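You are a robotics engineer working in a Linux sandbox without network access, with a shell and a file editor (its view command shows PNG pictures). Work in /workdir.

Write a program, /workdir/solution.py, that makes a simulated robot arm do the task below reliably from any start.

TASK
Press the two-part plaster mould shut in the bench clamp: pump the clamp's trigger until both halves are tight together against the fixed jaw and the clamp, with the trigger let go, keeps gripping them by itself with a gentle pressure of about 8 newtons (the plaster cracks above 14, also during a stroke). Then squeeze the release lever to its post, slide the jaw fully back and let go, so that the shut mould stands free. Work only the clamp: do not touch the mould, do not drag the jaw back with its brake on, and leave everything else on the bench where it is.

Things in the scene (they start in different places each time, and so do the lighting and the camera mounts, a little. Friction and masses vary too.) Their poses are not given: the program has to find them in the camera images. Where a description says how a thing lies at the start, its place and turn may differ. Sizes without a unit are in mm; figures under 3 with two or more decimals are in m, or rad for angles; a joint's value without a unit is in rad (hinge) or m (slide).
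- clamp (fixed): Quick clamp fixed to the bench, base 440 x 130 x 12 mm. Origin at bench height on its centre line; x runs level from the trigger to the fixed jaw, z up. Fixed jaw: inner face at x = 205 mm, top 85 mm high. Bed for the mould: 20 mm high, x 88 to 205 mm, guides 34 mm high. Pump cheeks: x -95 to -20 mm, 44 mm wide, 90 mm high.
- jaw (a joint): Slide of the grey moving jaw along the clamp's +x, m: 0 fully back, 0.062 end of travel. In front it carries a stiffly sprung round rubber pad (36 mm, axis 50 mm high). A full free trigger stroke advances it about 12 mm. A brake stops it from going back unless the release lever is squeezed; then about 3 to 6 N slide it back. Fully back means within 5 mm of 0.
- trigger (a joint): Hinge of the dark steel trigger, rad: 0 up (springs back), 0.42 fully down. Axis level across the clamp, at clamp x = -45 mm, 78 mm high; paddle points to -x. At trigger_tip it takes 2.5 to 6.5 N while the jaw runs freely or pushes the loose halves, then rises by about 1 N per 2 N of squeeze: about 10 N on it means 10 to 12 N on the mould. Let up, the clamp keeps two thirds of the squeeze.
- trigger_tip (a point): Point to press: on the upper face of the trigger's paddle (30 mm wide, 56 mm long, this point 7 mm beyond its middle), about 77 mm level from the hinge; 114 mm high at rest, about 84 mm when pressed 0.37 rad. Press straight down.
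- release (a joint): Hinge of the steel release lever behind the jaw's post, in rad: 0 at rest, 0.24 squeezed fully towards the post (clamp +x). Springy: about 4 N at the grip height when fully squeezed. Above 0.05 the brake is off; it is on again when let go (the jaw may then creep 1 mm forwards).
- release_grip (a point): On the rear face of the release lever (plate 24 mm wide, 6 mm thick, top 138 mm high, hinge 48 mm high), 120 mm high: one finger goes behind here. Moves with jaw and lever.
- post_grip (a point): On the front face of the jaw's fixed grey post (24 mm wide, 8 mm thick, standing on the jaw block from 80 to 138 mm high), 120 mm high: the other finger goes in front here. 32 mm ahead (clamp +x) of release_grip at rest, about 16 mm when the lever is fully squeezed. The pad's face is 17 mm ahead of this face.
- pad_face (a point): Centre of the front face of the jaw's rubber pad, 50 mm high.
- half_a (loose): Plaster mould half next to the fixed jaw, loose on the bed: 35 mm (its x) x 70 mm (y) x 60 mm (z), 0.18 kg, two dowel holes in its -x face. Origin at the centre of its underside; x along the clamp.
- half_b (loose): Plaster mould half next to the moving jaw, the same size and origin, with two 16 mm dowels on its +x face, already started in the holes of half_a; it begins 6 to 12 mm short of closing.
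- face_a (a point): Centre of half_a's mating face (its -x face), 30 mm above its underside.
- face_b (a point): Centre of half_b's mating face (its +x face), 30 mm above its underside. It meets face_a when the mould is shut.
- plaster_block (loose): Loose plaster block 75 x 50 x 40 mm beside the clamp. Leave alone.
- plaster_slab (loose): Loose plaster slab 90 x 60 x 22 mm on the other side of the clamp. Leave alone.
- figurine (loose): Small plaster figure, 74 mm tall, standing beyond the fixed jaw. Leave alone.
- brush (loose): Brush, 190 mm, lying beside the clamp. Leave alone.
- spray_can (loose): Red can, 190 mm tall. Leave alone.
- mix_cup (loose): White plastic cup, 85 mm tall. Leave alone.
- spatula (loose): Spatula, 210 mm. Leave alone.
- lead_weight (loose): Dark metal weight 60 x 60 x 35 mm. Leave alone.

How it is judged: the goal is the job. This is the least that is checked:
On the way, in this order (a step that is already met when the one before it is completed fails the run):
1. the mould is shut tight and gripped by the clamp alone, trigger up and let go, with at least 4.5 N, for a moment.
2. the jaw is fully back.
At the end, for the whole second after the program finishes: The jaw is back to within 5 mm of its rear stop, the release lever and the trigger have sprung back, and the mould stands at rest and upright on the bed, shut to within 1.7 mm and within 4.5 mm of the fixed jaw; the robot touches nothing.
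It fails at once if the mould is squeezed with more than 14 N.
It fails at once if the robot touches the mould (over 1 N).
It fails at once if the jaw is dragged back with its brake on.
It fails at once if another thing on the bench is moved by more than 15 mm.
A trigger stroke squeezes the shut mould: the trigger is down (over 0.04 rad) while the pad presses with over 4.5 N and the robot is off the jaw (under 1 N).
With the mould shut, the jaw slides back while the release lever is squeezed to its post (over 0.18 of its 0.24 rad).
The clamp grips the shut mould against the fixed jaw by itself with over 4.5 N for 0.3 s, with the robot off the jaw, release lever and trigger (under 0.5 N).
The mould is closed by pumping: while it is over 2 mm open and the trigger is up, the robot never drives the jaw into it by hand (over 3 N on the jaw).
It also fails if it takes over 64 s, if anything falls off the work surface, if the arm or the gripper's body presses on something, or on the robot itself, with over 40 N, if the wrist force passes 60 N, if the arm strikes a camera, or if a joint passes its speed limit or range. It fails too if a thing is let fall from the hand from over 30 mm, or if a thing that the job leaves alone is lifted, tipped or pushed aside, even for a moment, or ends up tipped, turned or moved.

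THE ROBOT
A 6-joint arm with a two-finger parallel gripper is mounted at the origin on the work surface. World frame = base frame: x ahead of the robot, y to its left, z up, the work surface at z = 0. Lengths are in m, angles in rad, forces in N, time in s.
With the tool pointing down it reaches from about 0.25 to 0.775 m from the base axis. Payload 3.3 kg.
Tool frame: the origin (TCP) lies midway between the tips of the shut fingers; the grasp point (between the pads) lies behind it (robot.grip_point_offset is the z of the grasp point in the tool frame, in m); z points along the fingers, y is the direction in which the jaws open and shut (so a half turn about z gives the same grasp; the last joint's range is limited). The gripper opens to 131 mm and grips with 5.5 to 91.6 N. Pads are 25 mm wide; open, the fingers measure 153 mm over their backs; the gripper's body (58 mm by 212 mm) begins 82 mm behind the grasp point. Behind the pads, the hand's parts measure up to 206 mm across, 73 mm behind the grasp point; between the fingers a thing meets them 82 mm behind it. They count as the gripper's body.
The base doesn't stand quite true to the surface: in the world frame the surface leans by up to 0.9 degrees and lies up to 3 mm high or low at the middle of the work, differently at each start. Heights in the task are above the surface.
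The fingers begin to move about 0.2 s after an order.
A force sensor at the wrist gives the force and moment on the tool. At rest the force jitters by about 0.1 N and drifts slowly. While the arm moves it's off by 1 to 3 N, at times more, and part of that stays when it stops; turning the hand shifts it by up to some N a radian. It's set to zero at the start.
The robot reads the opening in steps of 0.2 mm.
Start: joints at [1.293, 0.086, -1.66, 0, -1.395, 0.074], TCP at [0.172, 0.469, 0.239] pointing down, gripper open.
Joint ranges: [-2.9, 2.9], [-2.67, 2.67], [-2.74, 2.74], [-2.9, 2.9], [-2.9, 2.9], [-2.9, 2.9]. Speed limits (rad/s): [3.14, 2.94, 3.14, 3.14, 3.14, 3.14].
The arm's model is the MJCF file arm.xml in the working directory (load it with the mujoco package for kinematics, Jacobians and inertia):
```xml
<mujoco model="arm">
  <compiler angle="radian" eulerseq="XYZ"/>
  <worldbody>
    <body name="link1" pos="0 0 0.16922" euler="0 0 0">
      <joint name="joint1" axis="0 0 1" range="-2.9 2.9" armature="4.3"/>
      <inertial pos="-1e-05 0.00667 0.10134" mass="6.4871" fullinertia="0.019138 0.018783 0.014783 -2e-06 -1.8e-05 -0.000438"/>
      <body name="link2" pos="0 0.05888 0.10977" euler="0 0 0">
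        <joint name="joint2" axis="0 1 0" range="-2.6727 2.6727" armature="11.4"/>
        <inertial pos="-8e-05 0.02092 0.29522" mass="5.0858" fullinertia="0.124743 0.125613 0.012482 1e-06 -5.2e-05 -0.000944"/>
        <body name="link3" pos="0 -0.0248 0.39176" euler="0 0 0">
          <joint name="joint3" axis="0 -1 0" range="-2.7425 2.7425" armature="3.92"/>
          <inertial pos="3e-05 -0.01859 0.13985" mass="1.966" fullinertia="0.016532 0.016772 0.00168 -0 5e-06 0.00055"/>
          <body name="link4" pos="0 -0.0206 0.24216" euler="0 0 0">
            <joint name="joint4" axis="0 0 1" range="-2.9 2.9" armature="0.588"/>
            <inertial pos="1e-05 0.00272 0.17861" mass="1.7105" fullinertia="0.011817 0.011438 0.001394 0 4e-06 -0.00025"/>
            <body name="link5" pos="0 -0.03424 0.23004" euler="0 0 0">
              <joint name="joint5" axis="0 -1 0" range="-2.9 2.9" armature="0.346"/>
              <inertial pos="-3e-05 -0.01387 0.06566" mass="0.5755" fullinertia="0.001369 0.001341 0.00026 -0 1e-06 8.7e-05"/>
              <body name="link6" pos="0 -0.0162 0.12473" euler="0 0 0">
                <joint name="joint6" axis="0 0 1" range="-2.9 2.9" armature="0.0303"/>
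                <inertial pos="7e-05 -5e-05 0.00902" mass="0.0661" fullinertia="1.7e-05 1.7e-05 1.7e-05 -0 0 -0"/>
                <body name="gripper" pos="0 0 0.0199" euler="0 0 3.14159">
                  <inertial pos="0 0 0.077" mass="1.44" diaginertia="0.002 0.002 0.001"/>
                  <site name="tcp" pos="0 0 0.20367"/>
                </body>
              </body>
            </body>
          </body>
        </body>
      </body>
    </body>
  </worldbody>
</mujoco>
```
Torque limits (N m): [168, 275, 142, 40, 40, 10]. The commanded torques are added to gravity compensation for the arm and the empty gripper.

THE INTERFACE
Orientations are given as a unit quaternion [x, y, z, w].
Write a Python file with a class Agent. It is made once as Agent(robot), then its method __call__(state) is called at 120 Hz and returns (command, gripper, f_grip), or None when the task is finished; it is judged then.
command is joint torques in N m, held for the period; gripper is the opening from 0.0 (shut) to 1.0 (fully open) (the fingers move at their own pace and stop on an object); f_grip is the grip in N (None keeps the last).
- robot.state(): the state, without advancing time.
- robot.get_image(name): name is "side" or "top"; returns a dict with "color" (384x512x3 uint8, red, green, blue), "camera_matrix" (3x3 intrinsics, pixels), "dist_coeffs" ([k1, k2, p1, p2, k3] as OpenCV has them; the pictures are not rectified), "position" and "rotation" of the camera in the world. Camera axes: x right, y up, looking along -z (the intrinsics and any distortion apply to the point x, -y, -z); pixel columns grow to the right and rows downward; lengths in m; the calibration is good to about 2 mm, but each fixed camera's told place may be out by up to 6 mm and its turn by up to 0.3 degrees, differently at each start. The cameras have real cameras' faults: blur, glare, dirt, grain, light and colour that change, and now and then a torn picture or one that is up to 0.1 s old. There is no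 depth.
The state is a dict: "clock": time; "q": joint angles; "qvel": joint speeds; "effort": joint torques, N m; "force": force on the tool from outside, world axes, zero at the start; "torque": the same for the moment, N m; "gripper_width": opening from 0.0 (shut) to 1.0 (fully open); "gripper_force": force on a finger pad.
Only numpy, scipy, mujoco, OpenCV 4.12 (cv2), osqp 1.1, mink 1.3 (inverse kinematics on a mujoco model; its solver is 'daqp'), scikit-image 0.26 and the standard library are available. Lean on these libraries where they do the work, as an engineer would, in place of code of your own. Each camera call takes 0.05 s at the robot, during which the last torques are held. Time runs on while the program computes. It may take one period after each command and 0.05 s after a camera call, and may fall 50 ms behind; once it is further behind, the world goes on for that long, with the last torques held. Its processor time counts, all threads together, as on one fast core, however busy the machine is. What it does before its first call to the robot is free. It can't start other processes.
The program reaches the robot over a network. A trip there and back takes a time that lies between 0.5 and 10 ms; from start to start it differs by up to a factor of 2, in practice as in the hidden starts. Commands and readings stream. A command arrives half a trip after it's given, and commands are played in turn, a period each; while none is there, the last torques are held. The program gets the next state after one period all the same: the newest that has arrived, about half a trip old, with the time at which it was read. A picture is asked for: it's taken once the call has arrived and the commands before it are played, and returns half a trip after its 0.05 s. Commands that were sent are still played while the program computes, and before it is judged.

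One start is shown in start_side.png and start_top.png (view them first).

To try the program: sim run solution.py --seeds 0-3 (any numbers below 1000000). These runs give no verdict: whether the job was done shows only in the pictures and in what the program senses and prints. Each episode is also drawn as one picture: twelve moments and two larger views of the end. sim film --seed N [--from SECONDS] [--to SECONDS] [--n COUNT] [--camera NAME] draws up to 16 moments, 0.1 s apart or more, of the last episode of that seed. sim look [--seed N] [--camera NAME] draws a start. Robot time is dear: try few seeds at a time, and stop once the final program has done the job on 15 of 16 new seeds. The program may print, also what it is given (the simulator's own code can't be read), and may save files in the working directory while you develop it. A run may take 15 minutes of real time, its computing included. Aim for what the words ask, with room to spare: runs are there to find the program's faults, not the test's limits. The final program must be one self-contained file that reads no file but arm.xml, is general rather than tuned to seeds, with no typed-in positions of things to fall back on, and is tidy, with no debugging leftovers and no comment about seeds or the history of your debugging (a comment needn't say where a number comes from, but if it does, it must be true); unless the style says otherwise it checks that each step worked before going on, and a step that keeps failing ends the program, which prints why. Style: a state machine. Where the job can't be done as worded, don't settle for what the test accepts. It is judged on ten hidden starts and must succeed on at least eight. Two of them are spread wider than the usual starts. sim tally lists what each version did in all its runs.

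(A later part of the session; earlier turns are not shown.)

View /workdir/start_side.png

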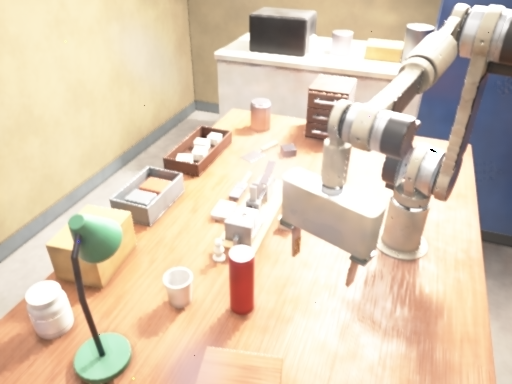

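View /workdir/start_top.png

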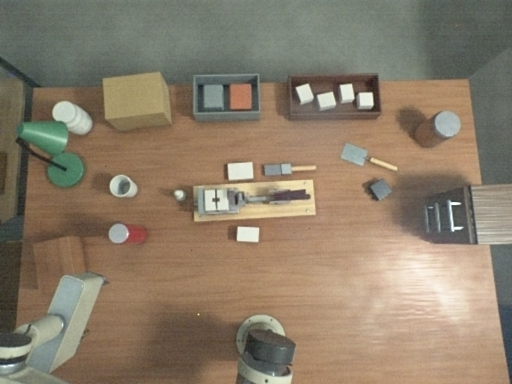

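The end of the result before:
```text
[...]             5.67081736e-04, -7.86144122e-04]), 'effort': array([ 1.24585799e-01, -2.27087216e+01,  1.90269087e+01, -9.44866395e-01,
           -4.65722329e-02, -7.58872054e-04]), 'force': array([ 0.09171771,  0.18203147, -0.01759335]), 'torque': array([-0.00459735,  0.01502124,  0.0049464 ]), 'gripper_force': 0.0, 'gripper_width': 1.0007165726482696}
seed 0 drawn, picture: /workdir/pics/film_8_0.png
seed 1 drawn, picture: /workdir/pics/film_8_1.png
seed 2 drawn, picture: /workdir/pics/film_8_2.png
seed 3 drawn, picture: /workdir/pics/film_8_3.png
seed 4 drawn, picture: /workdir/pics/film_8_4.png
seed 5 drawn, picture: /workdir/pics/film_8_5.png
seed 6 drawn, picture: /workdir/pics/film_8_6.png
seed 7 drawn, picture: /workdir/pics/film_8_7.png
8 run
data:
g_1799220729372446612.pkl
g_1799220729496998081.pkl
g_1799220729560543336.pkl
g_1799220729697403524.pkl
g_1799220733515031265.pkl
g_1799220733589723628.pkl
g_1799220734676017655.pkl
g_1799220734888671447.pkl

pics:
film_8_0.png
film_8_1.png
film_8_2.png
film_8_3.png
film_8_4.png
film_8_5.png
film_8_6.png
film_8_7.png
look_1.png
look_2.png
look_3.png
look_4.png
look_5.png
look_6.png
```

```bash
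cd /workdir; cat > v.py <<'E'
import pickle,glob,cv2,numpy as np
from scipy.spatial.transform import Rotation as R
def proj(c,P):
    X=(np.atleast_2d(P)-c['position'])@R.from_quat(c['rotation']).as_matrix()*[1,-1,-1]
    return cv2.projectPoints(X,np.zeros(3),np.zeros(3),np.array(c['camera_matrix']),np.array(c['dist_coeffs']))[0][:,0]
if __name__=='__main__':
  for cam in ['top','side']:
    T=[]
    for f in sorted(glob.glob('data/g_*')):
        d=pickle.load(open(f,'rb'))[cam]
        im=np.median([x['color'] for x in d],0).astype(np.uint8)[...,::-1]
        u,v=proj(d[0],[0.5,0,0.03])[0].astype(int)
        T.append(cv2.resize(im[v-65:v+65,u-100:u+100],None,fx=4,fy=4,interpolation=cv2.INTER_CUBIC))
    cv2.imwrite(f'pics/m_{cam}.png',np.vstack([np.hstack(T[i:i+2]) for i in range(0,8,2)]))
E
python v.py
```

View /workdir/pics/m_top.png

View /workdir/pics/m_side.png

View /workdir/pics/film_8_2.png

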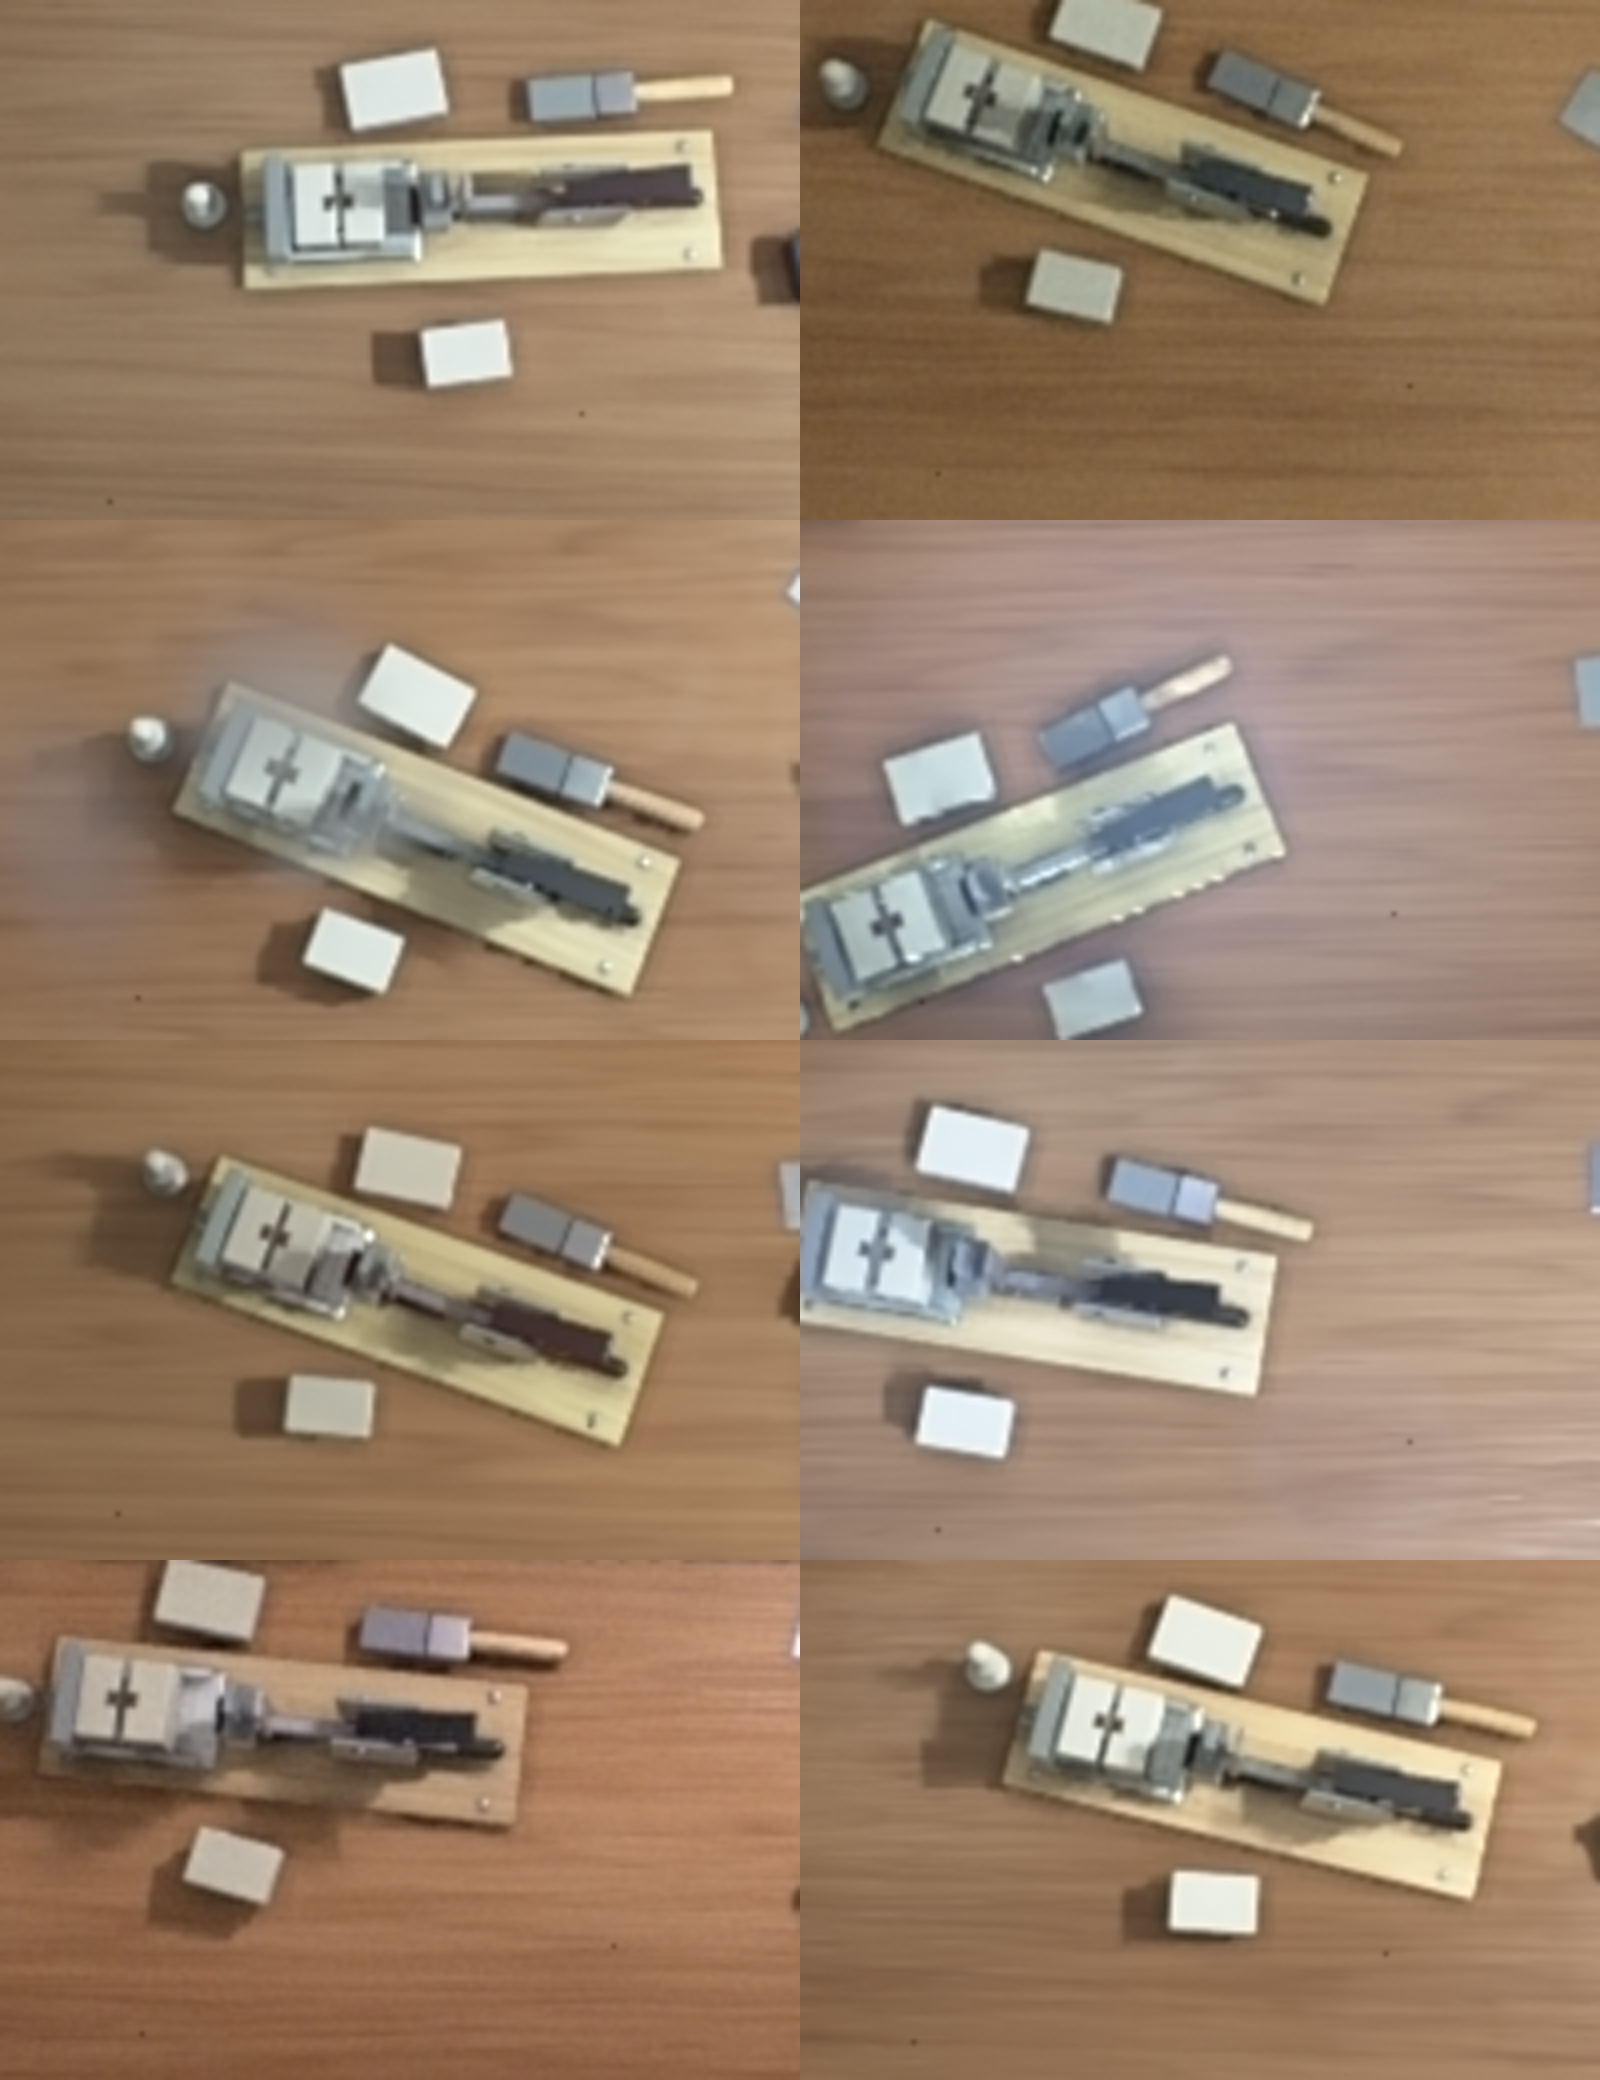

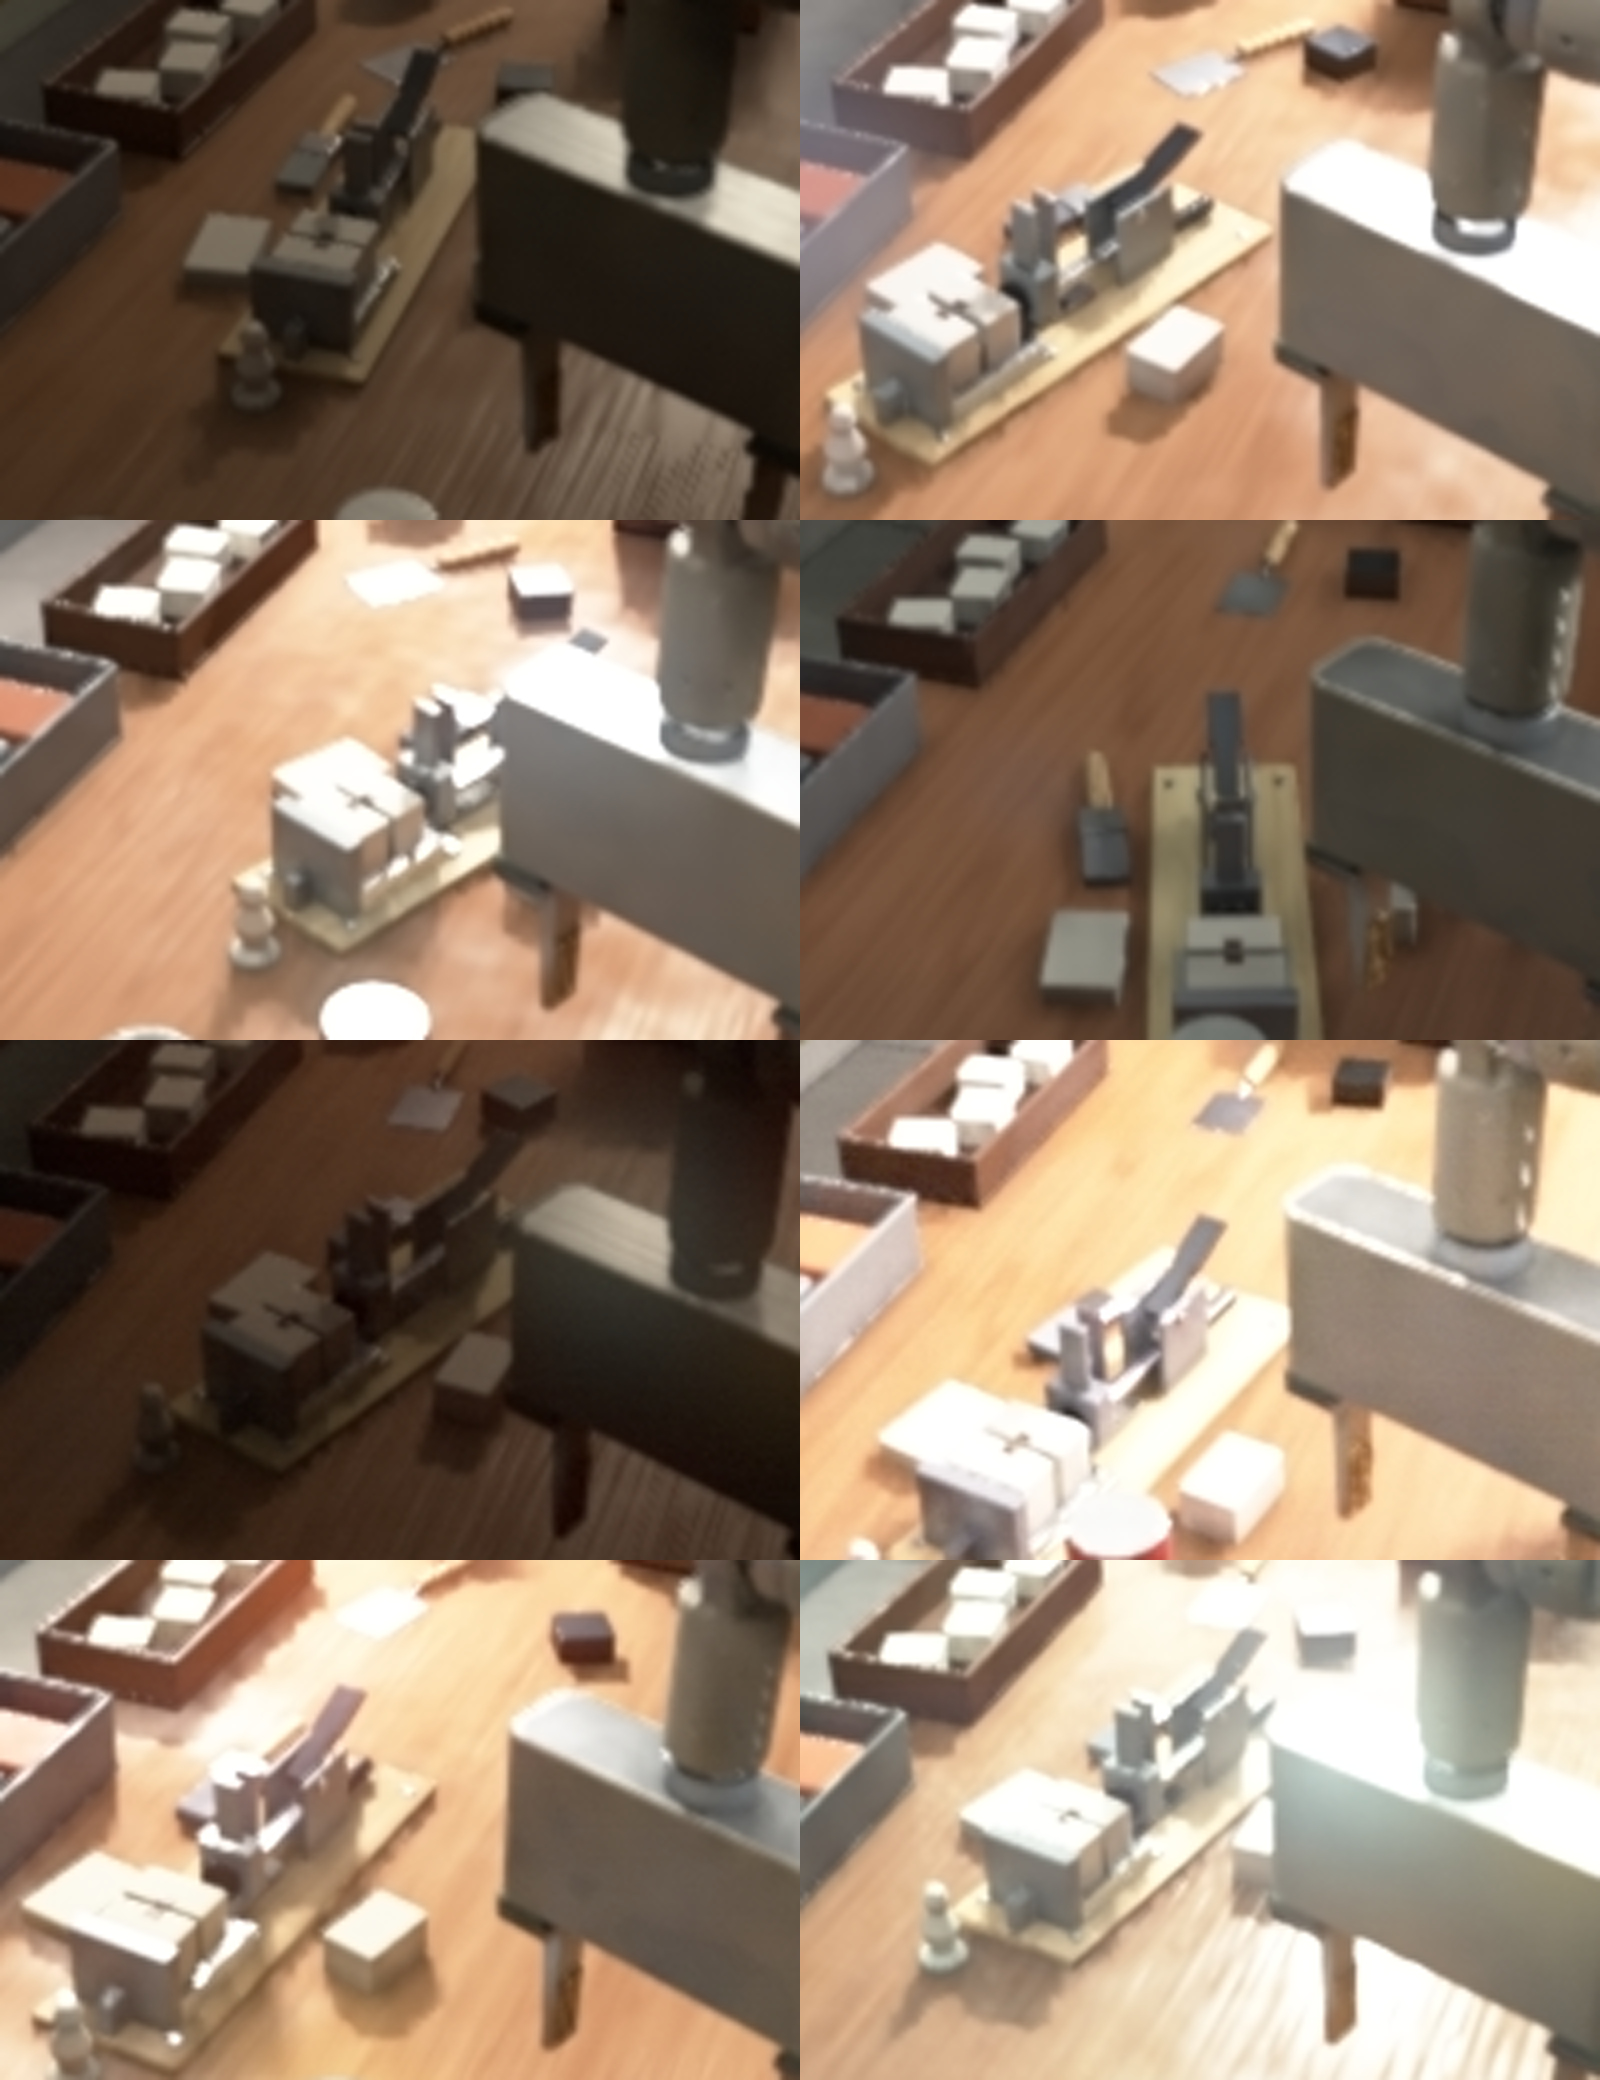

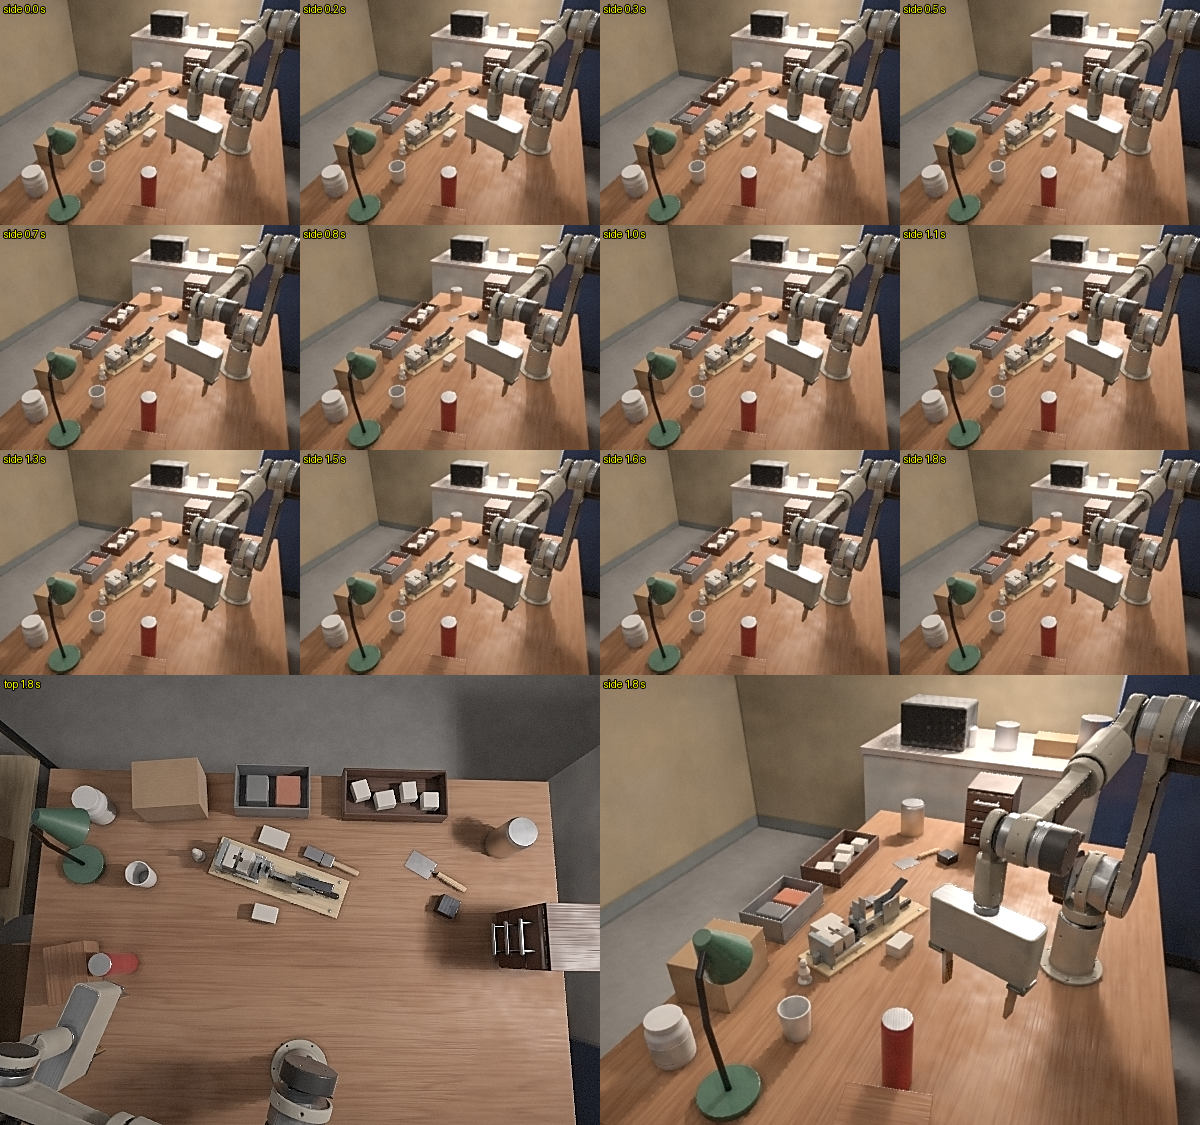

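```bash
cd /workdir; cat > vis.py <<'E'
import numpy as np, cv2
from scipy.spatial.transform import Rotation
from scipy.optimize import minimize
from scipy.ndimage import map_coordinates
BASE_X=(-0.190,0.250); BASE_Y=0.065; BASE_Z=0.012

class View:
    def __init__(self, shots):
        s=shots[0]
        self.image=np.median([x['color'] for x in shots],axis=0).astype(np.float32)
        self.K=np.array(s['camera_matrix'],float); self.dist=np.array(s['dist_coeffs'],float)
        self.pos=np.array(s['position'],float); self.rot=Rotation.from_quat(s['rotation']).as_matrix()*[1,-1,-1]
    def project(self,P):
        X=(P-self.pos)@self.rot
        x=X[...,:2]/X[...,2:]
        r2=(x*x).sum(-1,keepdims=True); k1,k2,_,_,k3=self.dist
        x=x*(1+r2*(k1+r2*(k2+r2*k3)))
        return x*np.diag(self.K)[:2]+self.K[:2,2]
    def sample(self,img,P):
        uv=self.project(P).astype(np.float32)
        return cv2.remap(img,uv[...,0],uv[...,1],cv2.INTER_CUBIC,borderMode=cv2.BORDER_REPLICATE)
def W(pose,P):
    c,s=np.cos(pose[2]),np.sin(pose[2])
    return np.asarray(P)@np.array([[c,s,0],[-s,c,0],[0,0,1]])+[pose[0],pose[1],0]
def feat(view):
    l=np.log(view.image+8)
    g=l.mean(2)
    return np.dstack([g,2*(l[...,0]-l[...,1]),1.5*(l[...,1]-l[...,2])]).astype(np.float32)
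def coarse(view,F):
    cell=0.004; n=150
    g=np.arange(-n,n+1)*cell
    grid=np.stack(list(np.meshgrid(g,g))+[np.full((2*n+1,)*2,BASE_Z)],-1)
    out=[]
    hl,hw=round(.22/cell),round(.065/cell)
    for yaw in np.radians(np.arange(0,180,2)):
        pose=(0.5,0,yaw)
        I=view.sample(F,W(pose,grid))
        gx=cv2.blur(cv2.Sobel(I,-1,1,0)/8,(1,9)); gy=cv2.blur(cv2.Sobel(I,-1,0,1)/8,(9,1))
        ex=np.minimum(np.linalg.norm(gx,axis=2),0.08); ey=np.minimum(np.linalg.norm(gy,axis=2),0.08)
        ex=cv2.blur(ex,(1,2*hw+1)); ey=cv2.blur(ey,(2*hl+1,1))
        sides=[np.roll(ey,hw,0),np.roll(ey,-hw,0),np.roll(ex,hl,1),np.roll(ex,-hl,1)]
        S=(sides[0]**2*sides[1]**2*sides[2]*sides[3])**(1/6)/0.08
        S[np.hypot(grid[...,0],grid[...,1])>0.35]=0
        i=np.unravel_index(S.argmax(),S.shape)
        out.append((S[i],*W(pose,grid[i])[:2],yaw))
    return sorted(out,reverse=True)
def outline():
    P=[];N=[]
    for s in(-1,1):
        for x in np.linspace(BASE_X[0]+.01,BASE_X[1]-.01,80): P.append([x,s*BASE_Y,BASE_Z]);N.append([0,s,0])
    for x,s in zip(BASE_X,(-1,1)):
        for y in np.linspace(-.058,.058,30): P.append([x,y,BASE_Z]);N.append([s,0,0])
    return np.array(P),np.array(N,float)
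def refine(view,F,pose):
    P,N=outline()
    Q=np.stack([P+0.0025*N,P-0.0025*N])
    def cost(p):
        v=view.sample(F,W(p*[1e-3,1e-3,5e-3],Q)); d=np.linalg.norm(v[0]-v[1],axis=-1)
        return -np.mean(np.tanh(d/0.4))
    x=np.array(pose)/[1e-3,1e-3,5e-3]
    r=minimize(cost,x,method='Nelder-Mead',options=dict(initial_simplex=np.vstack([x,x+2*np.eye(3)]),xatol=.05,fatol=1e-4))
    return r.x*[1e-3,1e-3,5e-3],-r.fun
if __name__=='__main__':
    import glob,pickle,time
    T=[];T2=[]
    for f in sorted(glob.glob('data/g_*')):
        v=View(pickle.load(open(f,'rb'))['top']);F=feat(v);t=time.time()
        c=coarse(v,F); b=c[0]
        far=[k for k in c if np.hypot(k[1]-b[1],k[2]-b[2])>.05][0]
        pose=np.array(b[1:]);pose[:2]=W(pose,[-np.mean(BASE_X),0,0])[:2]
        pose,s=refine(v,F,pose)
        print(np.round(b,3),np.round(far,3),pose.round(4),s,time.time()-t)
        for z,TT in((.012,T),(.08,T2)):
            grid=np.stack(list(np.meshgrid(np.arange(-.22,.28,.0005),np.arange(-.08,.08,.0005)))+[np.full((320,1000),z)],-1)
            TT.append(v.sample(v.image,W(pose,grid)))
    ims=[np.mean(T,0),np.mean(T2,0)]+T2[:4]
    ims=[np.clip(i,0,255).astype(np.uint8)[...,::-1].copy() for i in ims]
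    for i in ims:
        for x in (-190,-95,-20,88,135,205,250): cv2.line(i,(2*(x+220),0),(2*(x+220),60),(0,0,255),1)
        cv2.line(i,(0,160),(60,160),(0,0,255),1)
    cv2.imwrite('pics/al.png',np.vstack(ims))
E
python vis.py
```

View /workdir/pics/al.png

```text
[ 1.     0.557 -0.072  1.641] [0.687 0.725 0.036 3.107] [ 0.558  -0.0999  1.6364] 0.7856951355934143 1.1622886657714844
[0.996 0.599 0.073 1.257] [0.751 0.746 0.09  0.489] [0.5888 0.0469 1.2416] 0.8474560976028442 1.016317367553711
[ 0.996  0.457 -0.021  1.187] [0.603 0.482 0.029 1.501] [ 0.4445 -0.0484  1.1829] 0.7692565321922302 1.040980577468872
[0.999 0.422 0.155 1.92 ] [0.553 0.849 0.008 1.501] [0.4323 0.1261 1.929 ] 0.7244399785995483 1.0314459800720215
[ 1.     0.505 -0.01   1.222] [0.707 0.74  0.081 2.862] [ 0.4961 -0.0393  1.2318] 0.8500992059707642 1.047957420349121
[1.    0.52  0.159 1.396] [0.657 0.73  0.156 3.107] [0.5152 0.1316 1.3927] 0.7354904413223267 1.111654281616211
[0.98  0.588 0.111 1.466] [0.774 0.748 0.179 3.037] [0.5842 0.0822 1.4752] 0.757250964641571 1.0305511951446533
[ 1.     0.553 -0.04   1.361] [0.72  0.592 0.044 1.571] [ 0.5453 -0.07    1.3508] 0.8713639974594116 1.024864912033081
```

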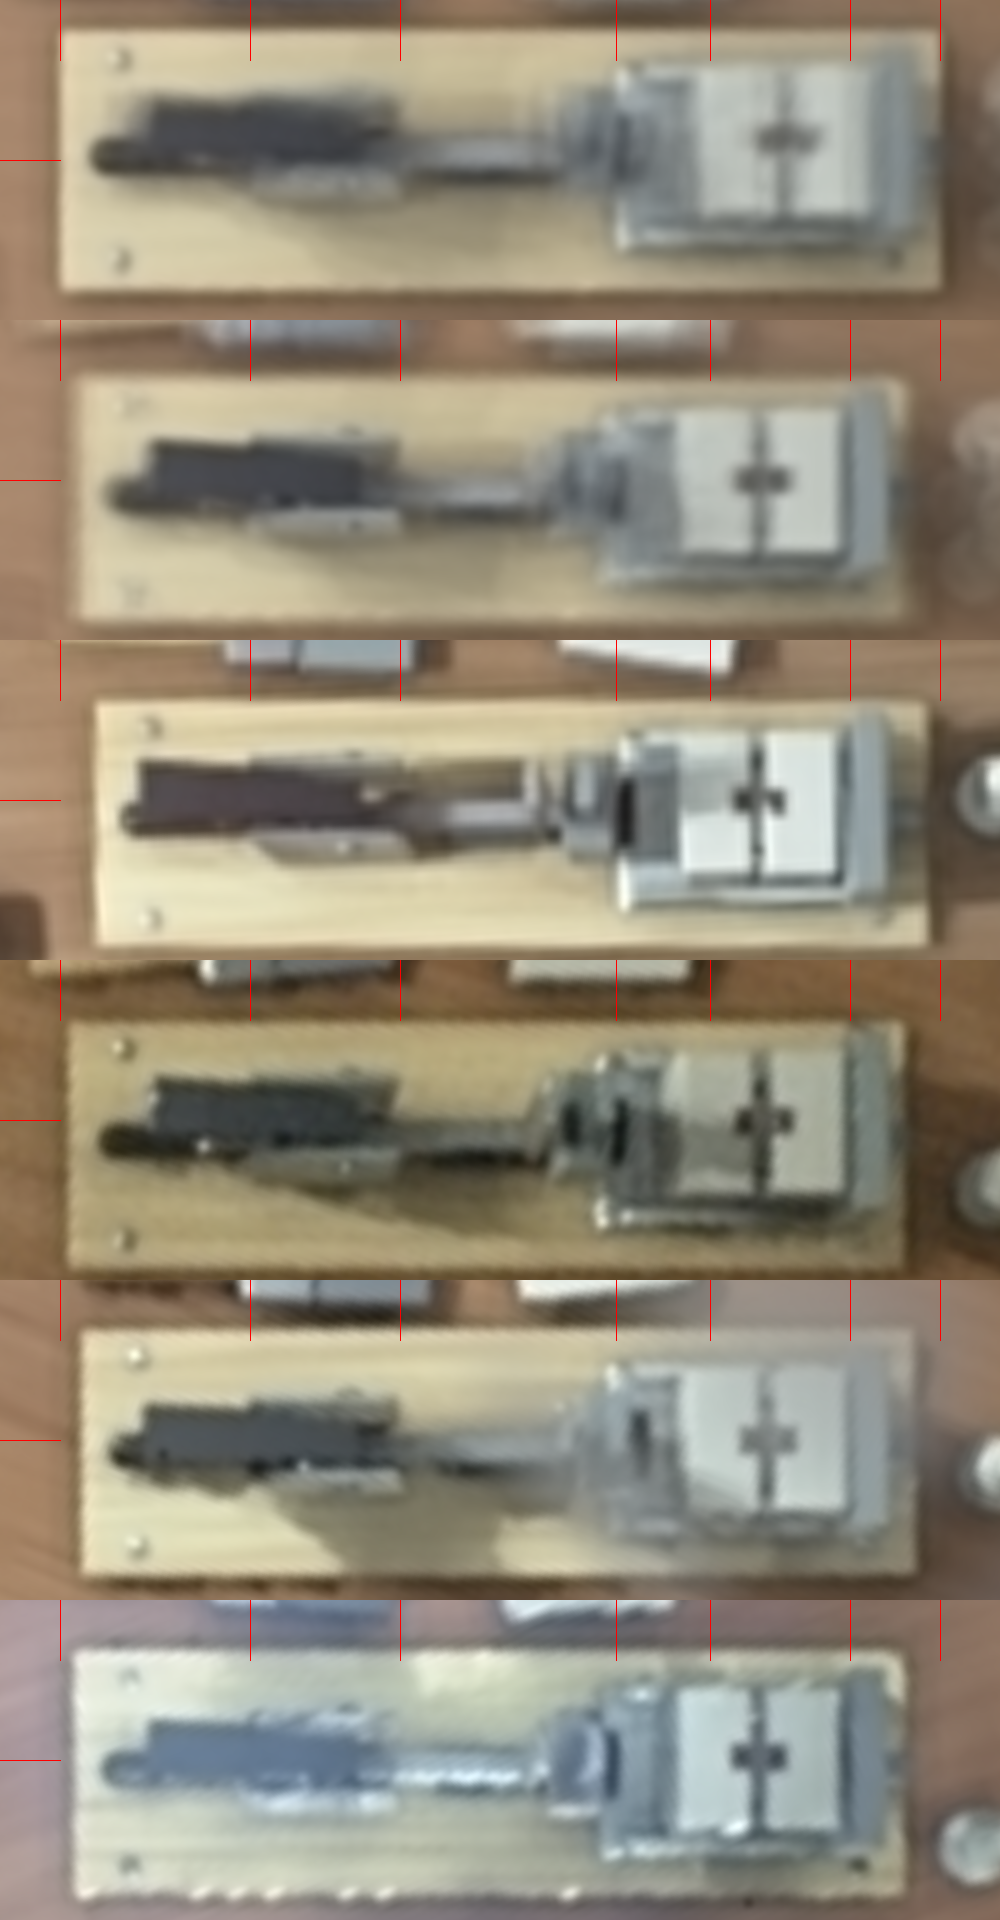

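```bash
cd /workdir; cat > exp1.py <<'E'
import numpy as np, mujoco, pickle, time, sys
sys.path.insert(0,'/workdir')
from scipy.spatial.transform import Rotation
exec(open('/workdir/vis.py').read().split("if __name__")[0])
DT=1/120
class Arm:
    def __init__(s):
        s.m=mujoco.MjModel.from_xml_path('arm.xml'); s.m.opt.gravity[:]=0; s.d=mujoco.MjData(s.m)
        s.q=None; s.qd=np.zeros(6); s.I=np.zeros(6)
    def fk(s,q):
        s.d.qpos[:]=q; mujoco.mj_kinematics(s.m,s.d); mujoco.mj_comPos(s.m,s.d)
        J=np.zeros((6,6)); mujoco.mj_jacSite(s.m,s.d,J[:3],J[3:],0)
        return s.d.site_xpos[0].copy(),s.d.site_xmat[0].reshape(3,3).copy(),J
    def ik(s,p,R,q,n=2):
        for _ in range(n):
            p0,R0,J=s.fk(q); e=np.r_[p-p0,Rotation.from_matrix(R@R0.T).as_rotvec()]
            q=q+np.clip(np.linalg.solve(J.T@J+1e-6*np.eye(6),J.T@e),-.3,.3)
        return q
    def torque(s,st,qr):
        if s.q is None: s.q=qr
        qd=(qr-s.q)/DT; qdd=np.clip((qd-s.qd)/DT,-8,8); s.q=qr; s.qd=qd
        e=qr-2*DT*qd-st['q']; s.I+=e*DT
        s.d.qpos[:]=st['q']; s.d.qvel[:]=qd; s.d.qacc[:]=qdd+400*e+32*(qd-st['qvel'])+1600*s.I
        mujoco.mj_inverse(s.m,s.d)
        return s.d.qfrc_inverse.copy()
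def sm(u): return u**3*(10-15*u+6*u*u)
class Agent:
    def __init__(s,robot):
        s.r=robot; s.arm=Arm(); s.g=1.0; s.fg=10; s.gen=None; s.log=[]; s.tag=''; s.pose=np.zeros(3); s.bias=np.zeros(3); s.F=[]
    def __call__(s,st):
        s.st=st
        if s.gen is None: s.gen=s.main(); s.qr=np.array(st['q'])
        p,R,J=s.arm.fk(st['q']); s.Rc=Rotation.from_euler('z',s.pose[2]).as_matrix()
        s.p=(p-[*s.pose[:2],0])@s.Rc; s.F.append(np.array(st['force'])@s.Rc); s.f=np.mean(s.F[-4:],0)-s.bias
        try: next(s.gen)
        except StopIteration:
            pickle.dump((s.pose,s.log),open('data/e_%.4f.pkl'%s.pose[0],'wb')); print(s.pose); return None
        tau=s.arm.torque(st,s.qr)
        s.log.append(dict(st,tag=s.tag,p=s.p,F=s.F[-1],bias=s.bias,qr=s.qr,tau=tau,ref=getattr(s,'ref',s.p).copy(),g=s.g))
        return tau,s.g,s.fg
    def R(s,turn): return Rotation.from_euler('z',s.pose[2]+turn).as_matrix()@np.diag([1,-1,-1.])
    def set(s,p,turn=None):
        s.ref=np.array(p,float)
        if turn is not None: s.turn=turn
        s.qr=s.arm.ik(W(s.pose,s.ref),s.R(s.turn),s.qr)
    def wait(s,T):
        for _ in range(int(T/DT)): yield
    def move(s,p,T,turn=None):
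        p0=s.ref; t0=s.turn; t1=t0 if turn is None else turn; n=int(T/DT)
        for i in range(1,n+1):
            u=sm(i/n); s.set(p0+(np.array(p)-p0)*u,t0+(t1-t0)*u); yield
    def tare(s,T=.3):
        yield from s.wait(T); s.bias=np.mean(s.F[-15:],0)
    def probe(s,d,v,dist,thr):
        d=np.array(d,float); x=0; vv=0
        while x<dist and -s.f@d<thr:
            vv=min(v,vv+.1*DT); x+=vv*DT; s.set(s.ref+d*vv*DT); yield
        print(s.tag,round(s.st['clock'],2),(s.p*1e3).round(1),s.f.round(2))
    def main(s):
        v=View([s.r.get_image('top') for _ in range(3)]);F=feat(v)
        b=coarse(v,F)[0]; pose=np.array(b[1:]);pose[:2]=W(pose,[-np.mean(BASE_X),0,0])[:2]
        s.pose,_=refine(v,F,pose)
        yield
        yield
        p,R,_=s.arm.fk(s.qr); s.ref=s.p.copy()
        print('start yaw',np.arctan2(R[1,0],R[0,0]),R.round(2))
        q0=s.qr; s.tag='go'
        qs=[]
        for turn in (0,np.pi):
            q=q0.copy(); q[0]=np.arctan2(s.pose[1],s.pose[0]); q[5]=0
            qs.append(s.arm.ik(W(s.pose,[-.065,0,.25]),s.R(turn),q,30))
        print(np.round(qs,2)); k=int(abs(qs[1][5])<abs(qs[0][5])); s.turn=k*np.pi
        s.g=.08/.131
        n=int(2.2/DT)
        for i in range(1,n+1):
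            s.qr=q0+(qs[k]-q0)*sm(i/n); s.qr[1]-=.12*np.sin(np.pi*sm(i/n)); yield
        s.ref=np.array([-.065,0,.25])
        s.tag='down'; yield from s.move([-.065,0,.072],1.5)
        yield from s.tare()
        s.tag='gripy'; s.g=0; s.fg=5.5
        yield from s.wait(1.2)
        w=s.st['gripper_width']*.131; dy=np.sign(s.f[1])*(w-.044)/2
        print('w',w,s.f,s.p,dy); y=s.p[1]+dy
        s.g=.06/.131; yield from s.move([-.065,y,.072],.6)
        s.tag='mv'; yield from s.move([.008,y,.078],1.0); s.g=.034/.131
        yield from s.tare(.8)
        s.tag='px'; yield from s.probe([-1,0,0],.015,.04,2)
        dx=s.p[0]-.0125+.02; print('dx',dx)
        s.tag='mv'; yield from s.move(s.ref+[.005,0,0],.3); yield from s.move(s.ref+[0,0,.025],.5); yield from s.move([-.028+dx,y,.1],.6)
        yield from s.tare()
        s.tag='pz'; yield from s.probe([0,0,-1],.012,.03,2)
        dz=s.p[2]-.09; print('dz',dz); o=np.array([dx,y,dz])
        s.tag='mv'; yield from s.move(o+[-.028,0,.14],.6); s.g=0; s.fg=30
        yield from s.move(o+[-.1095,0,.122],1.0)
        for k in range(6):
            s.tag='tare'; yield from s.tare(.4)
            s.tag='s%d'%k; yield from s.probe([0,0,-1],.012,.045 if k==0 else .037,9.)
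            done=s.f[2]>8.9 and k>0
            s.tag='hold%d'%k; yield from s.wait(.4)
            s.tag='up%d'%k; yield from s.move(o+[-.1095,0,.122],.9)
            if done: break
        yield from s.wait(.3)
E
sim run exp1.py --seeds 2
```

```text
seed 2: ran (34.72 s, 1.07 s of it while the program computed)
  peaks (forces smoothed over 0.04 s; joint_speed as a share of its limit): {'wrist_N': 13.19, 'joint_speed': 0.35}
  printed:
    start yaw 1.2189827101308943 [[ 0.34  0.94 -0.  ]
     [ 0.94 -0.34 -0.  ]
     [-0.   -0.   -1.  ]]
    [[ 0.04  0.25 -1.44  0.   -1.44 -1.2 ]
     [ 0.04  0.25 -1.44 -0.   -1.44  1.94]]
    w 0.055166199115718864 [-3.93231868 10.99547684  6.19815701] [-0.0649945   0.00067516  0.07138976] 0.005583099557859433
    px 10.08 [-11.4   8.2  78.1] [ 3.65  0.16 -0.41]
    dx -0.0039019081278973133
    pz 12.74 [-32.2   6.1  89.4] [-0.22  0.36  4.32]
    dz -0.0005672191009444272
    s0 18.25 [-113.5    6.3   80.3] [-6.17 -0.48  9.01]
    s1 23.09 [-114.     6.1   84.7] [-3.81 -0.37  6.57]
    s2 27.93 [-114.1    6.1   84.7] [-4.21  0.01  7.37]
    s3 31.73 [-114.1    6.    97.4] [-3.45  0.12  9.12]
    [0.5888426  0.04681733 1.24139563]
seed 2 drawn, picture: /workdir/pics/film_9_2.png
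1 run
```

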